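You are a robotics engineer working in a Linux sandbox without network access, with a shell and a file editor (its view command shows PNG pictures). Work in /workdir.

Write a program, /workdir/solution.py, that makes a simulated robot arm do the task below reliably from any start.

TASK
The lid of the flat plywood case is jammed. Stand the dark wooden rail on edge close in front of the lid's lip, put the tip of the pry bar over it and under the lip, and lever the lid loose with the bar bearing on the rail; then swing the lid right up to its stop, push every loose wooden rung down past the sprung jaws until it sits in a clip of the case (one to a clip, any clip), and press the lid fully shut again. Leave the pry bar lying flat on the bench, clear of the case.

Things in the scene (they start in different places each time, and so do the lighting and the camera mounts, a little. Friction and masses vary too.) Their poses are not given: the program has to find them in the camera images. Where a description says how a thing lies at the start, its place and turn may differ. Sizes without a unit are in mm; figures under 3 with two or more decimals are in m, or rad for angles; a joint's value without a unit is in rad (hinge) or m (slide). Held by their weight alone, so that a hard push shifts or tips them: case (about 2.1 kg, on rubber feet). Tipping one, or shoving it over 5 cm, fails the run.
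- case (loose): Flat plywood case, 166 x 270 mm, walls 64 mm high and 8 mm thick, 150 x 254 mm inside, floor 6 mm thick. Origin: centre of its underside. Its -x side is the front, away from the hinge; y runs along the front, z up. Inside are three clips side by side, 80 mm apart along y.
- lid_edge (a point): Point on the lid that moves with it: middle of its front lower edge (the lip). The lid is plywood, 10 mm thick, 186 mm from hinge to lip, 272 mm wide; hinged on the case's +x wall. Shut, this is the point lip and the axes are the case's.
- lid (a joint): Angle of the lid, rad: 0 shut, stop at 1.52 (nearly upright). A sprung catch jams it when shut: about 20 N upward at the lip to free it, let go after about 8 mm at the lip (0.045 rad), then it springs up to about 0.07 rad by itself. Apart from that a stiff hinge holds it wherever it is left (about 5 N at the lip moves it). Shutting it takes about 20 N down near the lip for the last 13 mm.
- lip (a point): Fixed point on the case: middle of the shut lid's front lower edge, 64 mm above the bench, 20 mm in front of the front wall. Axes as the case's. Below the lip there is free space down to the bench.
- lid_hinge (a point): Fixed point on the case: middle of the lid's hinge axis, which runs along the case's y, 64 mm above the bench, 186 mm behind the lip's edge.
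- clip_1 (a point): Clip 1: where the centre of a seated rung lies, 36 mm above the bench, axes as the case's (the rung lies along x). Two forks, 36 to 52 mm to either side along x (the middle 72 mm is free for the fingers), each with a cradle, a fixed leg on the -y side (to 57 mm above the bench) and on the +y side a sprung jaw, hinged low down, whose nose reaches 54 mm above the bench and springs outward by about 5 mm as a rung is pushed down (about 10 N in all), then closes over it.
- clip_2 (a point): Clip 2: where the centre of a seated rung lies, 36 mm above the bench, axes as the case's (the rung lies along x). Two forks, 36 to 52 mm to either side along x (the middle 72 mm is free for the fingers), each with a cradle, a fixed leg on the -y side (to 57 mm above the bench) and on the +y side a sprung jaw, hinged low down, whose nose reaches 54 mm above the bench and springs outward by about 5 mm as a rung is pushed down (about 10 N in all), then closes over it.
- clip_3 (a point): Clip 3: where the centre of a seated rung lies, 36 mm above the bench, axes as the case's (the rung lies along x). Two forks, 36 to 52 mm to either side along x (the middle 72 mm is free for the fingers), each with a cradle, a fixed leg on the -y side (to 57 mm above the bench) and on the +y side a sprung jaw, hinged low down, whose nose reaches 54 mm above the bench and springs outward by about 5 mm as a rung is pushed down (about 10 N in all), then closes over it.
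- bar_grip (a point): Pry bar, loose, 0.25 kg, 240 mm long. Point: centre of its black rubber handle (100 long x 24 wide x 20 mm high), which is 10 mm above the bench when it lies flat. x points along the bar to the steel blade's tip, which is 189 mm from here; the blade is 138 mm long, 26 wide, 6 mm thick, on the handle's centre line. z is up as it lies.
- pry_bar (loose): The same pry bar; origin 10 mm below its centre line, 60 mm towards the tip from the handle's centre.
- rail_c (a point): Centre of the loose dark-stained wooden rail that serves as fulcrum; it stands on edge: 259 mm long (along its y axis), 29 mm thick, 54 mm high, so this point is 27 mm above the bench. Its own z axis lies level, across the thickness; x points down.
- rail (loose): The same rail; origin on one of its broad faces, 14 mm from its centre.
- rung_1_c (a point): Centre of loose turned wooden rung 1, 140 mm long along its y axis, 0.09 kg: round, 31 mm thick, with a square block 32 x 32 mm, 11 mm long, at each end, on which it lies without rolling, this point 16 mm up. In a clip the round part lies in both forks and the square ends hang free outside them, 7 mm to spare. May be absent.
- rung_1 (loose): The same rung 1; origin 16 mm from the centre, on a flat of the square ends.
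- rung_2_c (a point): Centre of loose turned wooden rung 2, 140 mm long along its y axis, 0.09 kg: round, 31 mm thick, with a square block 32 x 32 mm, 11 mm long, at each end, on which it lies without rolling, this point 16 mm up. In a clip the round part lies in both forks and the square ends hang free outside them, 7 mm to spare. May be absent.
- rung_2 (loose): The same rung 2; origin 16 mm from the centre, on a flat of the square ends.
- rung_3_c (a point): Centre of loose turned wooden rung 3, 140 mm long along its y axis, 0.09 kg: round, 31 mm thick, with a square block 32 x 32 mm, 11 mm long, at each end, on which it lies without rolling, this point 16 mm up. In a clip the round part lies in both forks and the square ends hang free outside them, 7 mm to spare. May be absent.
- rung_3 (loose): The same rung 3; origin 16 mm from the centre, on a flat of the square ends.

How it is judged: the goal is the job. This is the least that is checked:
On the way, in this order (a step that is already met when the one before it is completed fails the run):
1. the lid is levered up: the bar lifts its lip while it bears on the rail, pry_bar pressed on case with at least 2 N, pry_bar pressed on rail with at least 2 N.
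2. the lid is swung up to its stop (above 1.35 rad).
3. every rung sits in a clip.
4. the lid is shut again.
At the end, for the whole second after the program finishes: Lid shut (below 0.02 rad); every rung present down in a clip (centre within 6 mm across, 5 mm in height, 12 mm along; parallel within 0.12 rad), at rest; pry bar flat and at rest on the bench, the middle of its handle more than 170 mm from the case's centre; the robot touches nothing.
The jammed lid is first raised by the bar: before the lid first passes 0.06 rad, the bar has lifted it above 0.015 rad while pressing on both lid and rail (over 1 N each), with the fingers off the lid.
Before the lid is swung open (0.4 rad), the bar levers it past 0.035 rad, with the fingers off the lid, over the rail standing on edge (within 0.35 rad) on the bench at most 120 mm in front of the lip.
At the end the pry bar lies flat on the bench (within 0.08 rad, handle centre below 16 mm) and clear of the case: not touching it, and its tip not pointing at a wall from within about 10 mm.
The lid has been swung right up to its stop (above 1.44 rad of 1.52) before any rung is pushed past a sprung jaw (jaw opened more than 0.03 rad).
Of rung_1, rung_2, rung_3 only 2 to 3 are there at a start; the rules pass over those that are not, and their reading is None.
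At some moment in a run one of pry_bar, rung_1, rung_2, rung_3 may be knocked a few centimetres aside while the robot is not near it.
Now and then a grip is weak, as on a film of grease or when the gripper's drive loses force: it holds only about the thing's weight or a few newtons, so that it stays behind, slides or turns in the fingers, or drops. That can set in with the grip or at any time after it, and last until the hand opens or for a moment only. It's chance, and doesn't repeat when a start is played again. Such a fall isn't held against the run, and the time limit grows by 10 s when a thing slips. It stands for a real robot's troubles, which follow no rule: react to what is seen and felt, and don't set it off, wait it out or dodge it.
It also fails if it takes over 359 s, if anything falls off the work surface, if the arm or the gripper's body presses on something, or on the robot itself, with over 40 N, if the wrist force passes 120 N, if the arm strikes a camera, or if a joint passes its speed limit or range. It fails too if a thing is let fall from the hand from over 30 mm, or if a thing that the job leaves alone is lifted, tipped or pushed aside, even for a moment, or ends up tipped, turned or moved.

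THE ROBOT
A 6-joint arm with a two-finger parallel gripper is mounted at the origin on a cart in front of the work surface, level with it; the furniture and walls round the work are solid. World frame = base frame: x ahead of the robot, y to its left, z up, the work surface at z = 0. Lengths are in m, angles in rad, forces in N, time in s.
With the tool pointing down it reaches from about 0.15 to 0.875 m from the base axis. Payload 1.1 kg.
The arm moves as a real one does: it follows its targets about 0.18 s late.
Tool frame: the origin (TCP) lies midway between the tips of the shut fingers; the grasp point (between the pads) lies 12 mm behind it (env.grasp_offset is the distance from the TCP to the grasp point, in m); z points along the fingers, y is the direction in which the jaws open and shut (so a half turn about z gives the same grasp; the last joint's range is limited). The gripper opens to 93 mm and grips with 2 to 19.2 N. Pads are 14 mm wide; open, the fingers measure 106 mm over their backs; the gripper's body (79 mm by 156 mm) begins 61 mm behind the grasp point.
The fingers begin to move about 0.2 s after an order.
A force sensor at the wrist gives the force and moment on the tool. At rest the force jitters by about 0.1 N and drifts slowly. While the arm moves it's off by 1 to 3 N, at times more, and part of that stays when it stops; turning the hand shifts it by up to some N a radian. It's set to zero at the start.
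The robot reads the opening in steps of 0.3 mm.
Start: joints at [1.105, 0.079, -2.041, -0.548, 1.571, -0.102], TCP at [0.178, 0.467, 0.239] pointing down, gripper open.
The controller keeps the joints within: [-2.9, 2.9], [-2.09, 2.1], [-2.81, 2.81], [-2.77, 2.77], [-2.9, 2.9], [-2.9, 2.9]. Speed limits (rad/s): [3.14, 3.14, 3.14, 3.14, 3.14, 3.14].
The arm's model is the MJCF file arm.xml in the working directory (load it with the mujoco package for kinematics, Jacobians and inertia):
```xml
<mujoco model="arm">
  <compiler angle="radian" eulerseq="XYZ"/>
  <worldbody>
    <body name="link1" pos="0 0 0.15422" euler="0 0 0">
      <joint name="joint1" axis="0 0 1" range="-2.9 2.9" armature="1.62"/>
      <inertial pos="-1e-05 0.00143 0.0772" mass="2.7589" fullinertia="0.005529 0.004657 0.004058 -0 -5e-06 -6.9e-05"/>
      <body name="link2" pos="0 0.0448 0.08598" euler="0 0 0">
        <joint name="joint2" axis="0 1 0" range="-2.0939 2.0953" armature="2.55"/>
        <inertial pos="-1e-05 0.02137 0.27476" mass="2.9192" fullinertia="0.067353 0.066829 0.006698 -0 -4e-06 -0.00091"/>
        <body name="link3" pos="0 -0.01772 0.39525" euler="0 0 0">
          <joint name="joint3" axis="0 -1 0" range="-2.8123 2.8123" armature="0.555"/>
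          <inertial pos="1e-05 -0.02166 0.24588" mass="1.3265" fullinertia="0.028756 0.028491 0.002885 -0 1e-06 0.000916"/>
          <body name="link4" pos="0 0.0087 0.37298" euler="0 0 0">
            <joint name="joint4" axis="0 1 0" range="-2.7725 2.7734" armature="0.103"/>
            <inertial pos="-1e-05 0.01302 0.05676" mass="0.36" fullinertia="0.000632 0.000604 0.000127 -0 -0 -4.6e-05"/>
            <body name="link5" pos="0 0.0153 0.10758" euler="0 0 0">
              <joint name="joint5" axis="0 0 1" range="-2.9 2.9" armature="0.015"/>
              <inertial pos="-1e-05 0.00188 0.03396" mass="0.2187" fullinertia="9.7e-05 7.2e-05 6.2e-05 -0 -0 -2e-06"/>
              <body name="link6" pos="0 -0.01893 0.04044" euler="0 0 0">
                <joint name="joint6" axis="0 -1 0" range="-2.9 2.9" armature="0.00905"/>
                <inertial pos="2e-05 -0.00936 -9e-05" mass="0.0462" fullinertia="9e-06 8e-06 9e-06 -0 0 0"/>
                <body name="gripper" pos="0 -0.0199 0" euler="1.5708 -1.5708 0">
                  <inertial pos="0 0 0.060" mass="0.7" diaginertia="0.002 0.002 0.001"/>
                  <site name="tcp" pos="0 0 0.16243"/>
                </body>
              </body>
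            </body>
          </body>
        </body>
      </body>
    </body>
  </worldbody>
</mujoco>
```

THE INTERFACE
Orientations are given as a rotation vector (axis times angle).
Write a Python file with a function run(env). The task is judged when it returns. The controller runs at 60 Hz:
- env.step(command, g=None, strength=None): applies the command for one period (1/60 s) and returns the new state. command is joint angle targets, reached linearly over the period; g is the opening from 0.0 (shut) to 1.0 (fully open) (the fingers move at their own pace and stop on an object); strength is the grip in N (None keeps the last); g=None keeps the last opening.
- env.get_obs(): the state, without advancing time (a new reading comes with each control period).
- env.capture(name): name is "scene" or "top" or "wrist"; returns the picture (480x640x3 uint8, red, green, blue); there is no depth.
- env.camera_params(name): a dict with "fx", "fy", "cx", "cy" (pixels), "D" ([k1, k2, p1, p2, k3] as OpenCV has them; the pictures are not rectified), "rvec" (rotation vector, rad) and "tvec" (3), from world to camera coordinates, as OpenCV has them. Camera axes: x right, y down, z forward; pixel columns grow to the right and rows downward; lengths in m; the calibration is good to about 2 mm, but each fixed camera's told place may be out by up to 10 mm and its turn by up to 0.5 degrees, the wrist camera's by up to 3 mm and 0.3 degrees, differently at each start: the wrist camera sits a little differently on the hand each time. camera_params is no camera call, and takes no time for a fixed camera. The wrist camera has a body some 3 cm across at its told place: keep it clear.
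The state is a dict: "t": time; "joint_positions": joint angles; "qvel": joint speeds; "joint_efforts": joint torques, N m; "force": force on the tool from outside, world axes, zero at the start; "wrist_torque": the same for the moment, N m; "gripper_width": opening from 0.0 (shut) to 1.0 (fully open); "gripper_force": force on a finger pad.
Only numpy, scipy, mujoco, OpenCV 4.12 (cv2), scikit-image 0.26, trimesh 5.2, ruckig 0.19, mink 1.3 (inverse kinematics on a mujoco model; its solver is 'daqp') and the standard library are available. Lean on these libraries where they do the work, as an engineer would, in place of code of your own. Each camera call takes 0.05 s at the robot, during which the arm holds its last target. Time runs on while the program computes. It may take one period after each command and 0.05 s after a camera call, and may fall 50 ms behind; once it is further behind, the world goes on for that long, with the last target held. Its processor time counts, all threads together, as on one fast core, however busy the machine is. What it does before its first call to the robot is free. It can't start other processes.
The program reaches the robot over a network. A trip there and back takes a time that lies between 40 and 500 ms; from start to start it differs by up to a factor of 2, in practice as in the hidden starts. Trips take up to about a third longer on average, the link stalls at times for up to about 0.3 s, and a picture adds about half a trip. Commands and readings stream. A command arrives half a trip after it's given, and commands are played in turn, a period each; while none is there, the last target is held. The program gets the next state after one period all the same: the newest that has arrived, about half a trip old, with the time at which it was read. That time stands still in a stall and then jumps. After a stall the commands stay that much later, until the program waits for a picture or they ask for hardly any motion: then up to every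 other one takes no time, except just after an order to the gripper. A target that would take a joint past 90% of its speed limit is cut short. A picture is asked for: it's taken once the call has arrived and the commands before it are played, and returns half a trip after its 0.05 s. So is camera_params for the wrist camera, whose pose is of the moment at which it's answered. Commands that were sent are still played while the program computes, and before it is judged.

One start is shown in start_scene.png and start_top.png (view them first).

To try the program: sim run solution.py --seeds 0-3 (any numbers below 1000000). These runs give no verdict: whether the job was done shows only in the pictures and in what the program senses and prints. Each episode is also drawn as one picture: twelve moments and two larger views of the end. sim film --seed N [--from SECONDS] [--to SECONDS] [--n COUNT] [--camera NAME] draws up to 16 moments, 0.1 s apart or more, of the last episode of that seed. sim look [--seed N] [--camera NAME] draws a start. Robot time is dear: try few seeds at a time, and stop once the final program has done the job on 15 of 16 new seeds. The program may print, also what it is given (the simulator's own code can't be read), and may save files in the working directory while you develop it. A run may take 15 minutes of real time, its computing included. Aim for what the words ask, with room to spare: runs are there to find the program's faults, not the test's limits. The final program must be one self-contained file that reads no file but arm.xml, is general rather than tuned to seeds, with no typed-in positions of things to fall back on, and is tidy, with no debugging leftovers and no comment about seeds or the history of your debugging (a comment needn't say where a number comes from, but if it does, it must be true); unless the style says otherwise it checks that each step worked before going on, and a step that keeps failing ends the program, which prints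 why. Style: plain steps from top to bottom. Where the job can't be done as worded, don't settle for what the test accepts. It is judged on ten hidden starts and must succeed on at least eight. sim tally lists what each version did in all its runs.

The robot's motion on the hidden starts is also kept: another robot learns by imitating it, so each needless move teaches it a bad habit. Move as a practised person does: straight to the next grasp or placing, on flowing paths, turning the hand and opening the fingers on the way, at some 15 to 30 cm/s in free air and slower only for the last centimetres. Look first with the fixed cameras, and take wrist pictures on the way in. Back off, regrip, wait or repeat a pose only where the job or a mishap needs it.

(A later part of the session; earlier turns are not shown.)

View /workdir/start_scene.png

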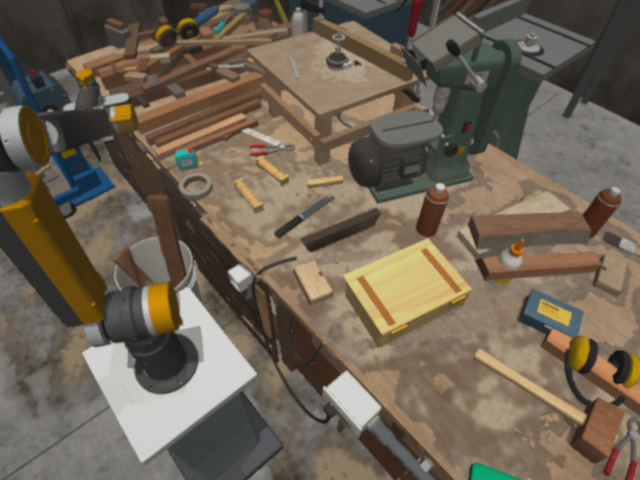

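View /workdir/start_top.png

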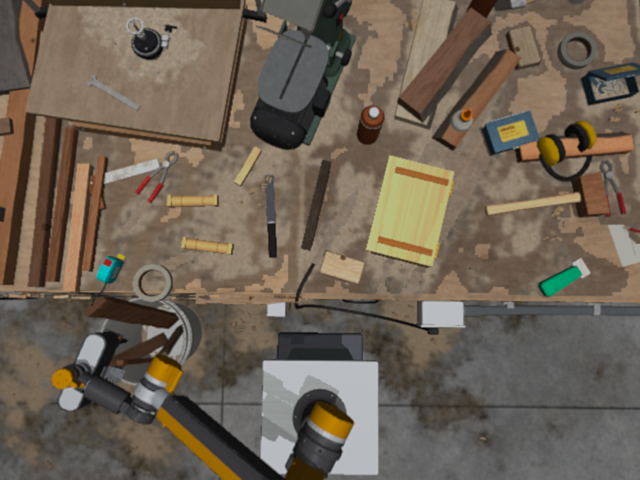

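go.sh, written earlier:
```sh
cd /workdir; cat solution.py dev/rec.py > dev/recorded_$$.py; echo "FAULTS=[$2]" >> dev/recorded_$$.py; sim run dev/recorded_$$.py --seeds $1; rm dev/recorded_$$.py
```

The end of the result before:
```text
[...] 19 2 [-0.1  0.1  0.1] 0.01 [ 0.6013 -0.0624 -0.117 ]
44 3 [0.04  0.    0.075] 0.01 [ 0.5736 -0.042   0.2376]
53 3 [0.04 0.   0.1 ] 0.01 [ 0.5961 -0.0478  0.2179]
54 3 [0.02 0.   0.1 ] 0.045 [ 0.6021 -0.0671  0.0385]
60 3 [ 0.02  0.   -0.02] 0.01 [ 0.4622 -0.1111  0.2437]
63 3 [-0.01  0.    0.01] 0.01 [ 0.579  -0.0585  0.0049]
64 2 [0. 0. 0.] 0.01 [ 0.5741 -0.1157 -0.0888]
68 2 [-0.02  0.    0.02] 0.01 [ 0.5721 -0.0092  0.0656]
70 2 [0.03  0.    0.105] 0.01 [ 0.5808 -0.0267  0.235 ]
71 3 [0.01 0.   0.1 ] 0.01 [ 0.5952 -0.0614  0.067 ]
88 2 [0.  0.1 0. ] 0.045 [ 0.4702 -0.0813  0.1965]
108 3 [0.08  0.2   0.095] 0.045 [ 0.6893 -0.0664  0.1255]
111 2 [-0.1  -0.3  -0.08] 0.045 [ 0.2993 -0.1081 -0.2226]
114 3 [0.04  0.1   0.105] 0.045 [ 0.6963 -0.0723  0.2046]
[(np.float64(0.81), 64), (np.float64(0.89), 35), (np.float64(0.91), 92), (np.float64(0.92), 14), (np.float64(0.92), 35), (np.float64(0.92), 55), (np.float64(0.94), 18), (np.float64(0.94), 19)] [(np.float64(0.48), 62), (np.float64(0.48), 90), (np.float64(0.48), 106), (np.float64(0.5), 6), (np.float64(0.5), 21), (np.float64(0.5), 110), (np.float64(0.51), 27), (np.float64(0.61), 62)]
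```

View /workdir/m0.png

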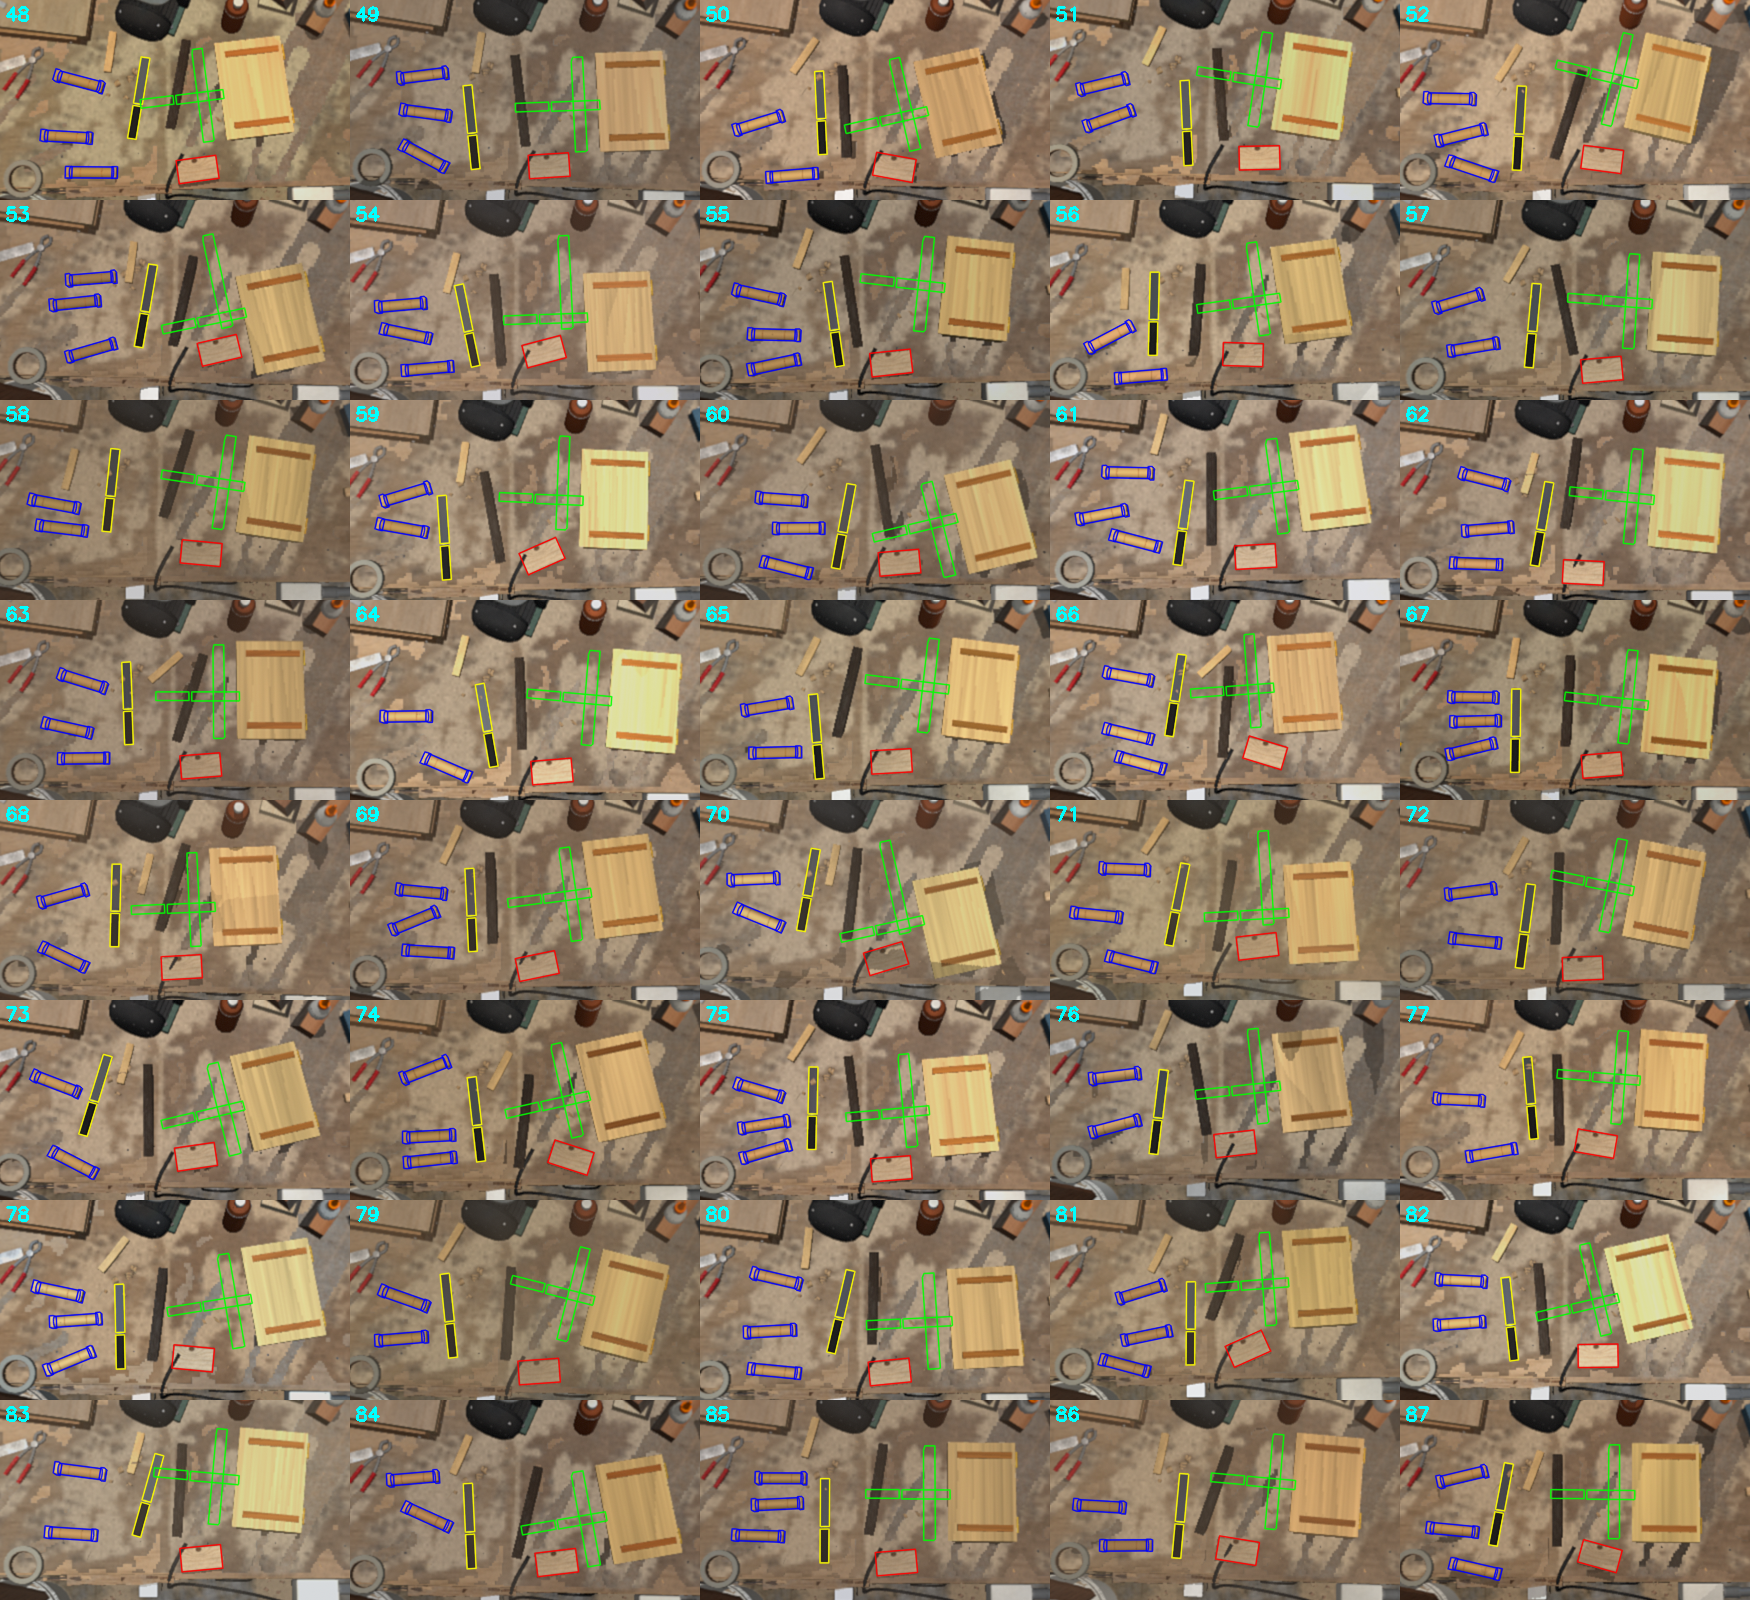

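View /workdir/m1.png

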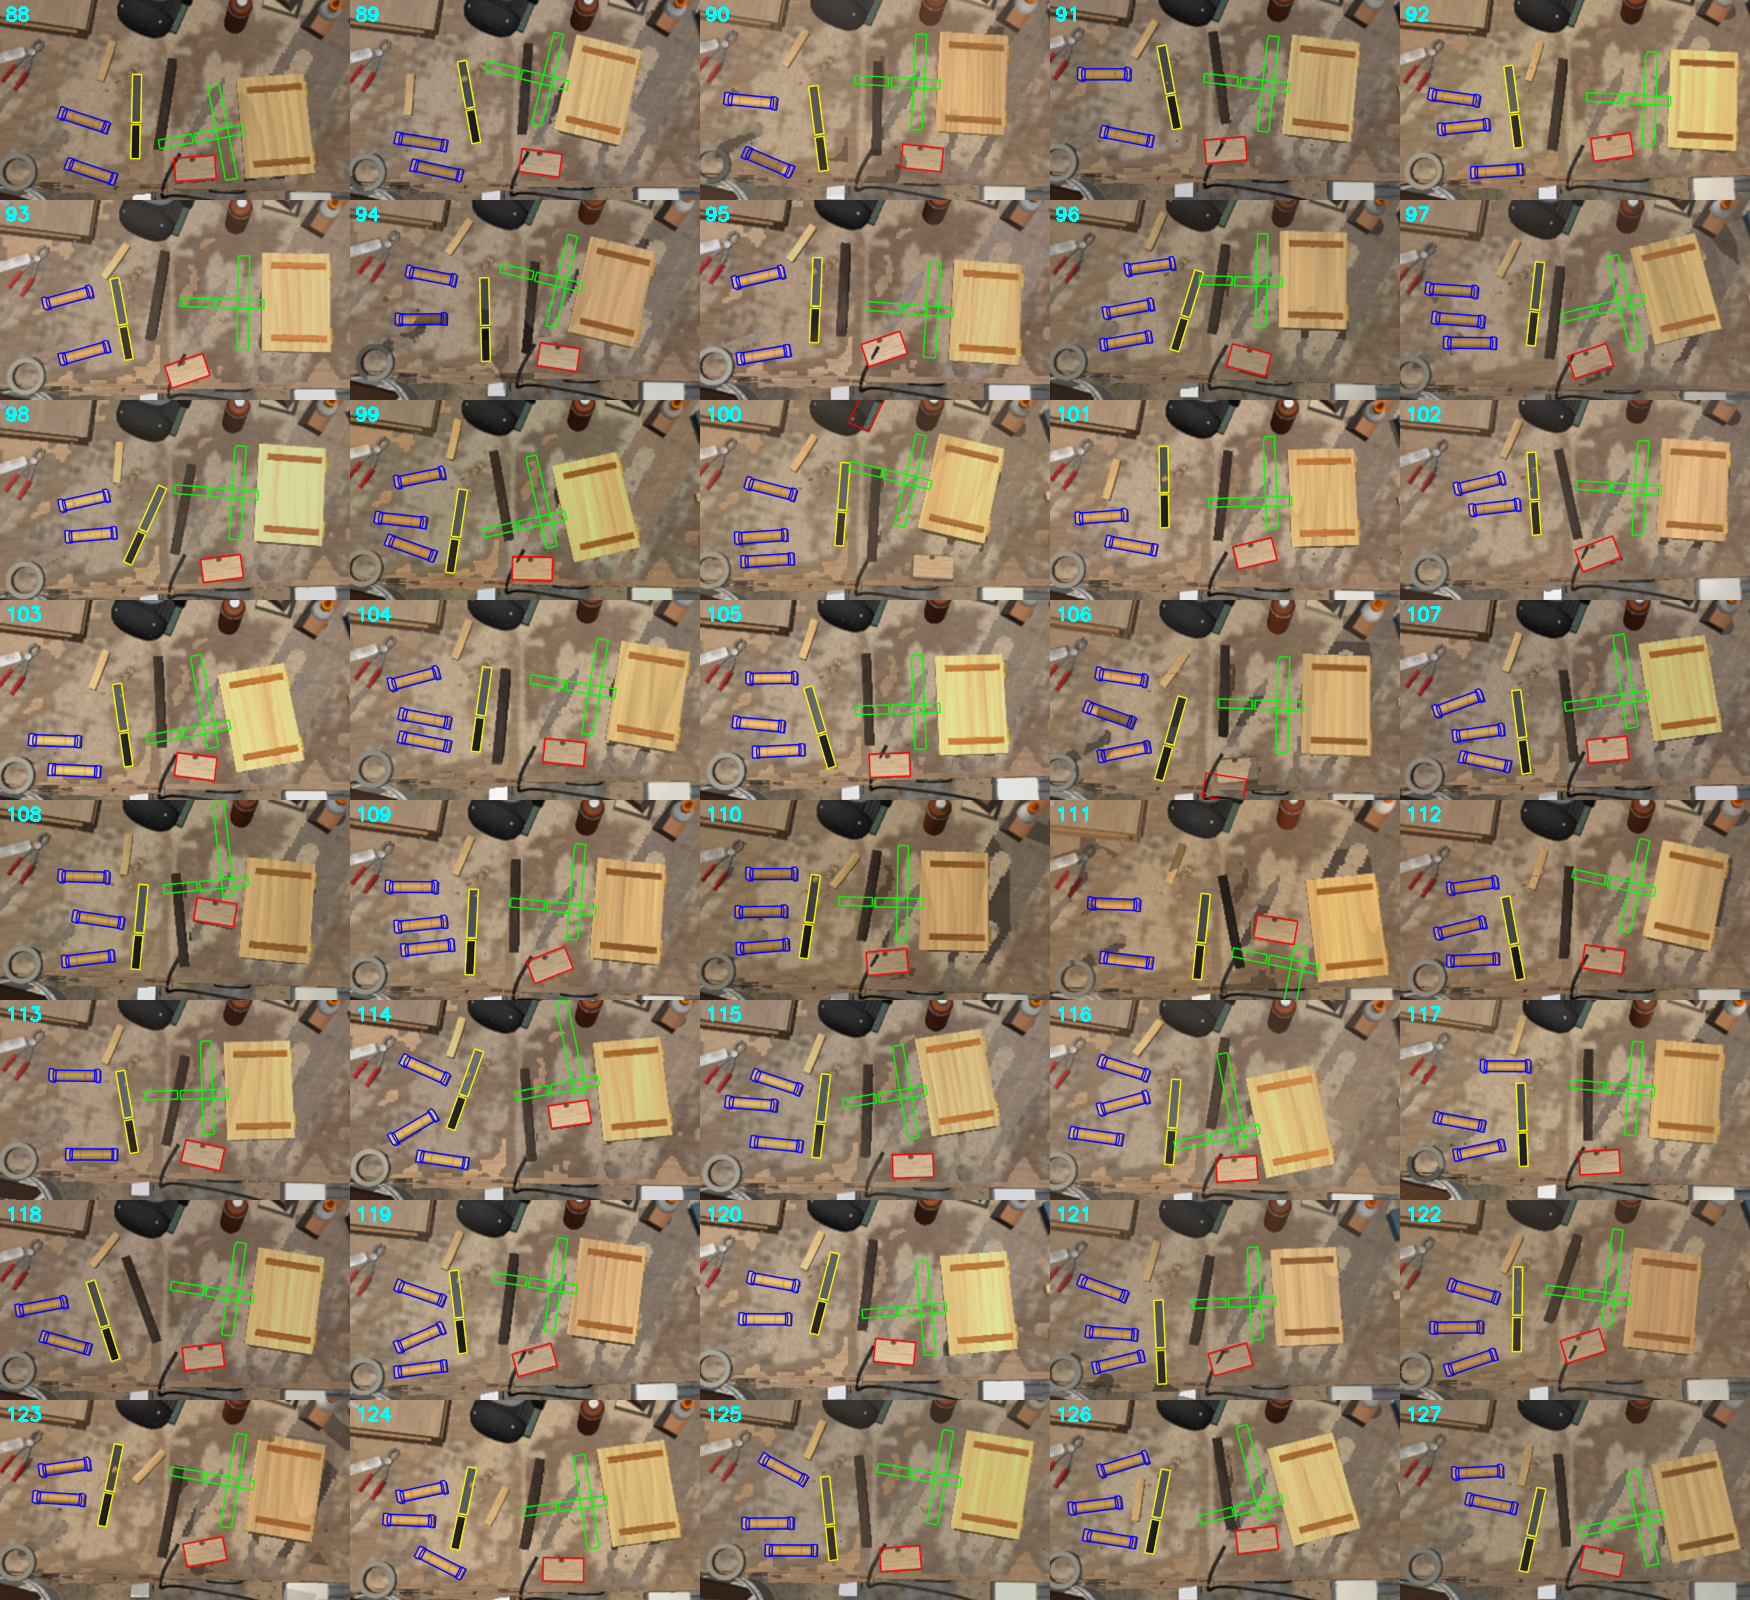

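```bash
cd /workdir && cat -n solution.py | sed -n 1,430p
```

```bash
cd /workdir && cat -n solution.py | sed -n 430,900p
```

```bash
cd /workdir && cat dev/go.sh dev/rec.py dev/t15.py dev/lib.py; sim tally
```

```text
     1	"""Lever the jammed lid of the case loose, clip the rungs into the case and shut it again.
     2	
     3	A thing that lies on the bench has the pose (x, y, yaw). The hand has the pose (x, y, z, yaw, pitch): the
     4	place of its TCP, the heading of its x axis (the camera's side) and its lean from pointing straight down.
     5	A thing that may lie anyhow is described by its grasp: the pose of the hand that would hold it properly.
     6	"""
     7	import itertools
     8	from collections import namedtuple
     9	
    10	import cv2
    11	import mink
    12	import mujoco
    13	import numpy as np
    14	import ruckig
    15	from scipy.interpolate import CubicSpline
    16	from scipy.spatial.transform import Rotation
    17	
    18	cv2.setNumThreads(1)
    19	
    20	
    21	class Failure(Exception):
    22	    """The job cannot go on."""
    23	
    24	
    25	# ---------------------------------------------------------------- frames and shapes
    26	
    27	HINGE_X, LIP_X, WALL_TOP, LID_LENGTH, LID_TOP, LID_STOP = 0.083, -0.103, 0.064, 0.186, 0.074, 1.52
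    28	CLIPS_Y, CLIP_Z = (-0.08, 0.0, 0.08), 0.036
    29	RAIL_HALF, RAIL_TOP, BAR_TIP, BLADE_UNDERSIDE = 0.0145, 0.054, 0.189, 0.007
    30	RUNG_Z, RING_X = 0.016, 0.030
    31	FINGERTIP_HALF = 0.007
    32	
    33	
    34	def turn(yaw, pitch=0.0):
    35	    c, s, cp, sp = np.cos(yaw), np.sin(yaw), np.cos(pitch), np.sin(pitch)
    36	    return np.array([[c * cp, -s, c * sp], [s * cp, c, s * sp], [-sp, 0, cp]])
    37	
    38	
    39	def world(pose, points):
    40	    return np.asarray(points, float) @ turn(pose[2]).T + [pose[0], pose[1], 0]
    41	
    42	
    43	def local(pose, points):
    44	    return (np.asarray(points, float) - [pose[0], pose[1], 0]) @ turn(pose[2])
    45	
    46	
    47	def beside(pose, x, y, yaw=0.0):
    48	    return np.r_[world(pose, [x, y, 0])[:2], pose[2] + yaw]
    49	
    50	
    51	def hand_at(pose, x, y, z, yaw=0.0, pitch=0.0):
    52	    return np.r_[world(pose, [x, y, z]), pose[2] + yaw, pitch]
    53	
    54	
    55	def at_height(hand, z):
    56	    return np.r_[hand[:2], z, hand[3:]]
    57	
    58	
    59	def nearest_turn(yaw, to, period=np.pi):
    60	    return to + (yaw - to + period / 2) % period - period / 2
    61	
    62	
    63	def box(xs, ys, zs):
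    64	    return np.array(list(itertools.product(xs, ys, zs)), float)
    65	
    66	
    67	def rod(xs, radius, angles):
    68	    return np.array([(x, radius * np.cos(a), RUNG_Z + radius * np.sin(a)) for x in xs for a in angles])
    69	
    70	
    71	def on_lid(angle, points):
    72	    """Points given from the hinge in the lid's axes, in the case's frame."""
    73	    return np.asarray(points, float) @ turn(0, angle).T + [HINGE_X, 0, WALL_TOP]
    74	
    75	
    76	# parts: convex solids, and plan: rectangles seen from above at the height z, each with the colour feature
    77	# in which it stands out. grip: where the TCP holds it, with the hand at this lean and the fingers this far
    78	# apart. view: how far ahead and how high the TCP is for a wrist picture that shows all of it.
    79	Shape = namedtuple("Shape", "parts plan z grip lean width view", defaults=(None,) * 4)
    80	RAIL = Shape([("dark", box((-0.1295, 0.1295), (-0.0138, 0.0138), (0.002, 0.053)))],  # its edges are rounded
    81	             [("dark", (-0.1295, 0.1295), (-RAIL_HALF, RAIL_HALF))], RAIL_TOP,
    82	             grip=(0, 0, 0.032), lean=0.0, width=0.029, view=(0.015, 0.19))
    83	BAR = Shape([("dark", box((-0.049, 0.045), (-0.012, 0.012), (0.013, 0.018))),
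    84	             ("steel", box((0.053, BAR_TIP), (-0.0126, 0.0126), (BLADE_UNDERSIDE, 0.013)))],
    85	            [("dark", (-0.050, 0.047), (-0.012, 0.012)), ("steel", (0.051, BAR_TIP), (-0.013, 0.013))], 0.014,
    86	            grip=(0.035, 0, 0.003), lean=0.0, width=0.024, view=(0.08, 0.15))  # held near its centre of mass
    87	OFFCUT = Shape([("any", box((-0.0555, 0.0555), (-0.032, 0.032), (0.031, 0.032)))],
    88	               [("any", (-0.0555, 0.0555), (-0.032, 0.032))], 0.032)
    89	RUNG_SOLIDS = [rod((-0.059, 0.059), 0.0155, np.arange(16) * np.pi / 8),
    90	               *(box(xs, (-0.016, 0.016), (0, 0.032)) for xs in ((-0.070, -0.059), (0.059, 0.070)))]
    91	RUNG = Shape([("yellow", solid) for solid in RUNG_SOLIDS], [("yellow", (-0.070, 0.070), (-0.0155, 0.0155))], 0.022,
    92	             grip=(-0.002, 0, 0.005), lean=0.22, width=0.031, view=(0.015, 0.12))  # the wrist leans clear of the lid
    93	# Against the plywood a rung's colour tells little, but the two dark rings round it stand out.
    94	RINGS = RUNG._replace(parts=[("ring", rod((x,), 0.0155, np.linspace(0.7, np.pi - 0.7, 13))) for x in (-RING_X, RING_X)])
    95	FALLEN_RUNG = RUNG._replace(parts=[("any", solid) for solid in RUNG_SOLIDS] + RINGS.parts)
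    96	
    97	
    98	def case_shape(angle):
    99	    lid = on_lid(angle, box((-LID_LENGTH, 0), (-0.136, 0.136), (0, LID_TOP - WALL_TOP)))
   100	    return Shape([("yellow", box((-HINGE_X, HINGE_X), (-0.135, 0.135), (0, WALL_TOP))), ("yellow", lid)],
   101	                 [("yellow", (LIP_X, HINGE_X), (-0.136, 0.136))], LID_TOP)
   102	
   103	
   104	def placed(shape):
   105	    """The solids of a shape as a function of its pose on the bench."""
   106	    return lambda pose: [(feature, world(pose, solid)) for feature, solid in shape.parts]
   107	
   108	
   109	def held(shape):
   110	    """The solids of a shape as a function of its grasp."""
   111	    return lambda grasp: [(feature, (solid - shape.grip) @ turn(grasp[3], grasp[4] - shape.lean).T + grasp[:3])
   112	                          for feature, solid in shape.parts]
   113	
   114	
   115	def grasp_of(shape, pose, lift=0.0):
   116	    return hand_at(pose, *np.add(shape.grip, [0, 0, lift]), 0, shape.lean)
   117	
   118	
   119	def pose_of(shape, grasp):
   120	    return beside(grasp[[0, 1, 3]], -shape.grip[0], 0)
   121	
   122	
   123	def finger_tips(half):
   124	    """The pads and the tapered fingers behind them in the tool frame, the pads at half to either side."""
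   125	    pad = box((-0.0068, 0.007), (half, half + 0.003), (-0.0025, -0.043))
   126	    back = np.vstack([box((-0.004, 0.007), (half + 0.003, half + 0.0058), (-0.003,)),
   127	                      box((-0.004, 0.007), (half + 0.003, half + 0.0076), (-0.036,))])
   128	    return [part * [1, side, 1] for part in (pad, back) for side in (-1, 1)]
   129	
   130	
   131	def finger_covers(half, tips):
   132	    """Solids in the tool frame that cover the fingers in a wrist picture, with a margin."""
   133	    parts = [np.vstack([box((-0.008, 0.007), (half, half + 0.012), (-0.033,)),
   134	                        box((-0.008, 0.007), (half - 0.001, half + 0.018), (-0.070,))]),
   135	             box((0.0, 0.007), (half, half + 0.07), (-0.060, -0.08))]
   136	    if tips:
   137	        parts.append(box((-0.008, 0.008), (half - 0.001, half + 0.008), (0.0, -0.036)))
   138	    return [part * [1, side, 1] for part in parts for side in (-1, 1)]
   139	
   140	
   141	# ---------------------------------------------------------------- seeing
   142	
   143	SEARCHED = np.array([0.30, -0.42]), np.array([0.80, 0.54])  # corners of the part of the bench within reach
   144	HALF_TURN, FULL_TURN = np.arange(-np.pi / 2, np.pi / 2, 0.07), np.arange(-np.pi, np.pi, 0.07)
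   145	
   146	
   147	def sample(image, pixels):
   148	    pixels = pixels.astype(np.float32)
   149	    return cv2.remap(image, pixels[..., 0], pixels[..., 1], cv2.INTER_LINEAR)
   150	
   151	
   152	class View:
   153	    """An undistorted picture, its camera, and colour features scaled so that a clear step is 1 or more."""
   154	
   155	    def __init__(self, image, params, axes, centre, hidden=()):
   156	        self.K = np.array([[params["fx"], 0, params["cx"]], [0, params["fy"], params["cy"]], [0, 0, 1]])
   157	        self.axes, self.centre = axes, centre
   158	        self.image = cv2.undistort(image, self.K, np.asarray(params["D"]))
   159	        r, g, b = cv2.split(cv2.GaussianBlur(self.image.astype(np.float32), (0, 0), 0.7) + 8)
   160	        yellow, orange = cv2.log(g / b), cv2.GaussianBlur(cv2.log(r / cv2.sqrt(g * b)), (0, 0), 0.6)
   161	        ring = cv2.morphologyEx(orange, cv2.MORPH_TOPHAT, np.ones((9, 9))) * (cv2.erode(yellow, np.ones((7, 7))) > 0.1)
   162	        self.features = {"yellow": yellow / 0.07, "steel": cv2.log(b / r) / 0.15, "ring": ring / 0.06,
   163	                         "dark": cv2.log(r + g + b + 45) / -0.24}
   164	        self.valid = np.zeros(r.shape, np.uint8)
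   165	        self.valid[3:-3, 3:-3] = 1
   166	        self.hide(hidden)
   167	
   168	    def hide(self, solids):
   169	        for solid in solids:
   170	            cv2.fillConvexPoly(self.valid, cv2.convexHull(self.project(solid).astype(np.int32)), 0)
   171	
   172	    def project(self, points):
   173	        p = (np.asarray(points) - self.centre) @ self.axes @ self.K.T
   174	        return p[..., :2] / np.maximum(p[..., 2:], 0.01)
   175	
   176	    def grid(self, low, counts, cell, z):
   177	        """The pixels of a level grid of points."""
   178	        x, y = np.meshgrid(*(low[k] + cell * np.arange(counts[k]) for k in (0, 1)), indexing="ij")
   179	        return self.project(np.stack([x, y, np.full_like(x, z)], -1))
   180	
   181	
   182	def contrast(feature, inside, outside):
   183	    """The strength of an outline, given functions that sample a named feature just inside and outside it."""
   184	    if feature == "ring":
   185	        return (inside("ring") + outside("ring")) / 2
   186	    if feature == "any":
   187	        return np.maximum(2 * np.abs(inside("dark") - outside("dark")), np.abs(inside("yellow") - outside("yellow")))
   188	    return inside(feature) - outside(feature)
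   189	
   190	
   191	def search(view, shape, low, high, yaws, count=1, cell=0.003, unseen=0.0):
   192	    """The likeliest poses of a shape between two corners, by the contrast across its plan outline."""
   193	    features, pairs = [], []
   194	    for (feature, *spans), axis in itertools.product(shape.plan, (0, 1)):
   195	        start, end = spans[1 - axis]
   196	        for along in np.linspace(start, end, int(np.clip((end - start) / 0.025, 3, 6)) + 2)[1:-1]:
   197	            for edge, outward in zip(spans[axis], (-0.004, 0.004)):
   198	                pair = np.zeros((2, 3))
   199	                pair[:, 1 - axis], pair[:, axis] = along, (edge - outward, edge + outward)
   200	                features.append(feature)
   201	                pairs.append(pair)
   202	    pad = int(np.linalg.norm(pairs, axis=2).max() / cell) + 3
   203	    nx, ny = ((high - low) / cell).astype(int)
   204	    pixels = view.grid(low - pad * cell, (nx + 2 * pad, ny + 2 * pad), cell, shape.z)
   205	    valid = cv2.erode(sample(view.valid, pixels), np.ones((5, 5))) > 0
   206	    flat = {name: cv2.GaussianBlur(sample(image, pixels), (0, 0), 0.002 / cell) for name, image in view.features.items()}
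   207	    steps, best, best_yaw = {}, np.full((nx, ny), -np.inf, np.float32), np.zeros((nx, ny))
   208	    for yaw in yaws:
   209	        score = np.zeros((nx, ny), np.float32)
   210	        for feature, ((i, j, _), (k, m, _)) in zip(features, np.rint(pairs @ turn(yaw).T / cell).astype(int)):
   211	            key = feature, i - k, j - m
   212	            if key not in steps:
   213	                step = contrast(feature, flat.get, lambda name: np.roll(flat[name], key[1:], (0, 1)))
   214	                steps[key] = np.where(valid, np.tanh(0.7 * step), np.float32(unseen))
   215	            score += steps[key][pad + i:pad + i + nx, pad + j:pad + j + ny]
   216	        best_yaw[score > best] = yaw
   217	        best = np.maximum(best, score)
   218	    poses = []
   219	    for _ in range(count):
   220	        i, j = np.unravel_index(best.argmax(), best.shape)
   221	        poses.append(np.array([low[0] + i * cell, low[1] + j * cell, best_yaw[i, j]]))
   222	        cv2.circle(best, (int(j), int(i)), int(0.03 / cell), -np.inf, -1)
   223	    return poses
   224	
   225	
   226	def silhouette(view, parts, spacing):
   227	    """Points on the rings and on the outline of the solids: feature, two vertices, the share between them, the normal."""
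   228	    pixels = [view.project(vertices).astype(np.float32) for _, vertices in parts]
   229	    hulls = {i: cv2.convexHull(pixels[i], returnPoints=False).ravel() for i, part in enumerate(parts) if part[0] != "ring"}
   230	    rows, first = [], 0
   231	    for i, (feature, vertices) in enumerate(parts):
   232	        solid = i in hulls
   233	        others = [pixels[j][hull] for j, hull in hulls.items() if solid and j != i]
   234	        for a, b in itertools.pairwise([*hulls[i], hulls[i][0]] if solid else range(len(vertices))):
   235	            edge, length = pixels[i][b] - pixels[i][a], np.linalg.norm(vertices[b] - vertices[a])
   236	            if solid and (np.hypot(*edge) < 4 or length < 0.008):
   237	                continue
   238	            normal = np.array([edge[1], -edge[0]]) / np.hypot(*edge)
   239	            for share in np.linspace(0, 1, max(int(length / spacing), 5 if length > 0.02 else 1) + 2)[1:-1]:
   240	                outside = (pixels[i][a] + share * edge + 1.5 * normal).tolist()
   241	                if all(cv2.pointPolygonTest(other, outside, False) < 0 for other in others):
   242	                    rows.append((feature, first + a, first + b, share, normal))
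   243	        first += len(vertices)
   244	    return [np.array(column) for column in zip(*rows)]
   245	
   246	
   247	def edge_offsets(view, features, pixels, normals, span):
   248	    """How far along each normal the picture's edge lies, and how sure that is."""
   249	    offsets = np.arange(-span, span + 0.01, 0.5)
   250	    inner, outer = (pixels[:, None] + (offsets[:, None] + side) * normals[:, None] for side in (-1.5, 1.5))
   251	    strength = np.zeros(inner.shape[:2])
   252	    for feature in set(features):
   253	        step = contrast(feature, lambda name: sample(view.features[name], inner), lambda name: sample(view.features[name], outer))
   254	        strength[features == feature] = step[features == feature]
   255	    strength *= sample(view.valid, inner) * sample(view.valid, outer)
   256	    best = np.argmax(np.cbrt(strength) * (1 - 0.2 * (offsets / span) ** 2), 1)
   257	    peak = strength[np.arange(len(best)), best]
   258	    mass = (np.maximum(strength - 0.6 * peak[:, None], 0) + 1e-9) * (np.abs(offsets - offsets[best, None]) <= 1.5)
   259	    return mass @ offsets / mass.sum(1), np.clip(2 * peak - 0.6, 0, 1)
   260	
   261	
   262	def fit(view, model, guess, reach=0.006, spacing=0.006, angles=(2,)):
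   263	    """Move the outline of model(x) onto the picture's edges. Returns x and the share of the outline that agrees.
   264	
   265	    The entries of x listed in `angles` are angles, the others lengths.
   266	    """
   267	    x = np.array(guess, float)
   268	    damping = np.diag([200.0 if k in angles else 4e4 for k in range(len(x))])
   269	    for part in (1, 0.6, 0.3, 0.15):
   270	        features, a, b, share, normals = silhouette(view, model(x), spacing)
   271	
   272	        def points(y):
   273	            vertices = np.vstack([v for _, v in model(y)])
   274	            return vertices[a] + share[:, None] * (vertices[b] - vertices[a])
   275	
   276	        pixels = view.project(points(x))
   277	        seen = sample(view.valid, pixels[None])[0] > 0
   278	        if seen.sum() < 8:
   279	            return x, 0.0
   280	        scale = view.K[0, 0] / np.median((points(x)[seen] - view.centre) @ view.axes[:, 2])
   281	        span = max(part * reach * scale, 2.5)
   282	        slopes = np.stack([((view.project(points(x + 1e-4 * e)) - pixels) * normals).sum(1) / 1e-4
   283	                           for e in np.eye(len(x))], 1)
   284	        error, weight = edge_offsets(view, features, pixels, normals, span)
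   285	        change = np.zeros(len(x))
   286	        for soft in span * np.array([2, 1, 0.5, 0.3, 0.3]):
   287	            weighted = slopes.T * (seen * weight / (1 + ((error - slopes @ change) / soft) ** 2))
   288	            change = np.linalg.solve(weighted @ slopes + damping, weighted @ error)
   289	        x += change
   290	    return x, np.mean((weight * (np.abs(error - slopes @ change) < max(1.0, 0.0012 * scale)))[seen])
   291	
   292	
   293	def clearest(fits):
   294	    return max(fits, key=lambda result: result[1])
   295	
   296	
   297	def find(view, shape, yaws, count=1, least=0.5):
   298	    """The poses of the things of a shape on the bench, the clearest first."""
   299	    fits = [fit(view, placed(shape), pose) for pose in search(view, shape, *SEARCHED, yaws, count)]
   300	    poses = []
   301	    for pose, agreement in sorted(fits, key=lambda result: -result[1]):
   302	        if agreement >= least and all(np.linalg.norm(pose[:2] - other[:2]) > 0.028 for other in poses):
   303	            poses.append(pose)
   304	    return poses
   305	
   306	
   307	def find_near(view, shape, guess):
   308	    """The pose of a thing that lies on the bench near a guess in a wrist picture, or None."""
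   309	    start, = search(view, shape, guess[:2] - 0.05, guess[:2] + 0.05, guess[2] + np.linspace(-0.6, 0.6, 41), 1, 0.002, 0.4)
   310	    pose, agreement = fit(view, placed(shape), start)
   311	    return pose if agreement > 0.6 else None
   312	
   313	
   314	def fit_grasp(view, shape, guesses, reach=0.01):
   315	    """The grasp of a thing that may lie raised or tilted, or None."""
   316	    grasp, _ = clearest([fit(view, held(shape), guess, reach, angles=(3, 4)) for guess in guesses])
   317	    grasp, agreement = fit(view, held(shape), grasp, 0.003, angles=(3, 4))
   318	    return grasp if agreement > 0.6 and grasp[2] > shape.grip[2] - 0.012 else None
   319	
   320	
   321	def slid(grasp, forward, up, across=0.0):
   322	    return grasp + np.r_[turn(grasp[3]) @ [forward, across, up], 0, 0]
   323	
   324	
   325	def rings_seen(view, grasp):
   326	    """For each ring of a rung with this grasp, whether the picture shows it there."""
   327	    strength = cv2.dilate(view.features["ring"], np.ones((5, 5)))
   328	    return [np.mean(sample(strength, view.project(ring)[None]) > 1) > 0.6 for _, ring in held(RINGS)(grasp)]
   329	
   330	
   331	def rung_shift(view, grasp):
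   332	    """How far a rung is forward of a grasp, above it and beside it, by its rings, or None."""
   333	    shift, _ = fit(view, lambda x: held(RINGS)(slid(grasp, *x)), (0, 0, 0), 0.012, angles=())
   334	    return shift if all(rings_seen(view, slid(grasp, *shift))) else None
   335	
   336	
   337	def find_fallen_bar(view, place):
   338	    """The grasp of the bar, which lies flat or leans somewhere round a place, or None."""
   339	    guesses = []
   340	    for lift, pitches in ((0.0, [0]), (0.025, [-0.3, 0, 0.3])):
   341	        for pose in search(view, BAR._replace(z=BAR.z + lift), place - 0.13, place + 0.13, FULL_TURN, 2, 0.003, 0.3):
   342	            guesses += [grasp_of(BAR, pose, lift) + [0, 0, 0, 0, pitch] for pitch in pitches]
   343	    return fit_grasp(view, BAR, guesses)
   344	
   345	
   346	def find_fallen_rung(view, place):
   347	    """The grasp of the rung nearest to a place, wherever it lies, or None. Pairs of rings show where to look."""
   348	    _, _, boxes, middles = cv2.connectedComponentsWithStats((view.features["ring"] * view.valid > 1.2).astype(np.uint8))
   349	    arcs = [middle for middle, (_, _, w, h, area) in zip(middles, boxes) if 25 < np.hypot(w, h) < 150 and area > 40]
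   350	    rays = [view.axes @ np.linalg.solve(view.K, [*middle, 1]) for middle in arcs]
   351	    guesses = []
   352	    for a, b in itertools.combinations([ray / -ray[2] for ray in rays], 2):
   353	        z = view.centre[2] - 2 * RING_X / np.linalg.norm(a - b)
   354	        if -0.03 < z < 0.14:
   355	            z = np.clip(z, 0.027, 0.1)  # the middle of a ring's arc is 27 mm up on a rung that lies on the bench
   356	            middle = view.centre + (view.centre[2] - z) * (a + b) / 2
   357	            guesses.append(grasp_of(RUNG, [*middle[:2], np.arctan2(*(a - b)[1::-1])], z - 0.027))
   358	    for guess in sorted(guesses, key=lambda guess: np.linalg.norm(guess[:2] - place)):
   359	        grasp = fit_grasp(view, FALLEN_RUNG, [guess + [0, 0, 0, 0, pitch] for pitch in (0, -0.2, 0.2)], 0.005)
   360	        if grasp is not None and all(rings_seen(view, grasp)):
   361	            return grasp
   362	    return None
   363	
   364	
   365	def fit_case(view, case, angle, reach):
   366	    """The case's pose and the lid's angle."""
   367	    x, agreement = fit(view, lambda x: placed(case_shape(x[3]))(x[:3]), [*case, angle], reach, angles=(2, 3))
   368	    if agreement < 0.4:
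   369	        raise Failure("the case is not where it was")
   370	    return x[:3], x[3]
   371	
   372	
   373	# ---------------------------------------------------------------- the robot
   374	
   375	PERIOD, FULL_OPENING, GRIP_FORCE = 1 / 60, 0.093, 19.2
   376	FAST, SLOW = 0.28, 0.08
   377	
   378	# to: a pose, or several to curve through. The next leg starts `blend` before this one ends.
   379	# The fingers are ordered to `opening` as the leg starts.
   380	Leg = namedtuple("Leg", "to speed blend opening", defaults=(FAST, 0.0, None))
   381	
   382	
   383	def progress(length, speed):
   384	    """The distance covered after each period of a jerk-limited move."""
   385	    task, path = ruckig.InputParameter(1), ruckig.Trajectory(1)
   386	    task.current_position, task.target_position = [0.0], [length]
   387	    task.max_velocity, task.max_acceleration, task.max_jerk = [speed], [1.0], [7.0]
   388	    ruckig.Ruckig(1).calculate(task, path)
   389	    times = np.minimum(np.arange(PERIOD, path.duration + PERIOD, PERIOD), path.duration)
   390	    return np.array([path.at_time(t)[0][0] for t in times])
   391	
   392	
   393	def trajectory(here, legs):
   394	    """A pose for each period of the overlapping legs, and the orders to the fingers by period."""
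   395	    poses, orders, start = here[None], {}, 0
   396	    for leg in legs:
   397	        if leg.opening is not None:
   398	            orders[start] = leg.opening
   399	        knots = np.vstack([here, leg.to])
   400	        steps = np.diff(knots, axis=0)
   401	        steps = np.maximum(np.linalg.norm(steps[:, :3], axis=1), 0.16 * np.linalg.norm(steps[:, 3:], axis=1))
   402	        if steps.sum() < 1e-4:
   403	            continue
   404	        distinct, covered = np.r_[True, steps > 1e-6], progress(steps.sum(), leg.speed)
   405	        moved = CubicSpline(np.r_[0, steps.cumsum()][distinct], knots[distinct])(covered) - here
   406	        poses = np.pad(poses, ((0, max(start + len(moved) - len(poses), 0)), (0, 0)), "edge")
   407	        poses[start:] += np.pad(moved, ((0, len(poses) - start - len(moved)), (0, 0)), "edge")
   408	        here, start = knots[-1], start + np.searchsorted(covered, steps.sum() - leg.blend - 1e-6) + 1
   409	    return poses, orders
   410	
   411	
   412	def camera_pose(params):
   413	    axes = Rotation.from_rotvec(params["rvec"]).as_matrix().T
   414	    return axes, -axes @ params["tvec"]
   415	
   416	
   417	class Robot:
   418	    def __init__(self, env):
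   419	        model = mujoco.MjModel.from_xml_path("arm.xml")
   420	        self.wanted, self.actual = mink.Configuration(model), mink.Configuration(model)
   421	        self.task = mink.FrameTask("tcp", "site", position_cost=1.0, orientation_cost=0.3)
   422	        self.env, self.state = env, env.get_obs()
   423	        self.wanted.update(self.state["joint_positions"])
   424	        place, axes = self.tool()
   425	        self.start = self.pose = np.r_[place, np.arctan2(axes[1, 0], axes[0, 0]), 0.0]
   426	        self.opening, self.lost_at = FULL_OPENING, None
   427	        self.camera_shifts = {"top": np.zeros(3), "scene": np.zeros(3)}
   428	        self.wrist = env.camera_params("wrist")
   429	        camera_axes, centre = camera_pose(self.wrist)
   430	        self.mount_axes, self.mount_place = axes.T @ camera_axes, axes.T @ (centre - place)
```

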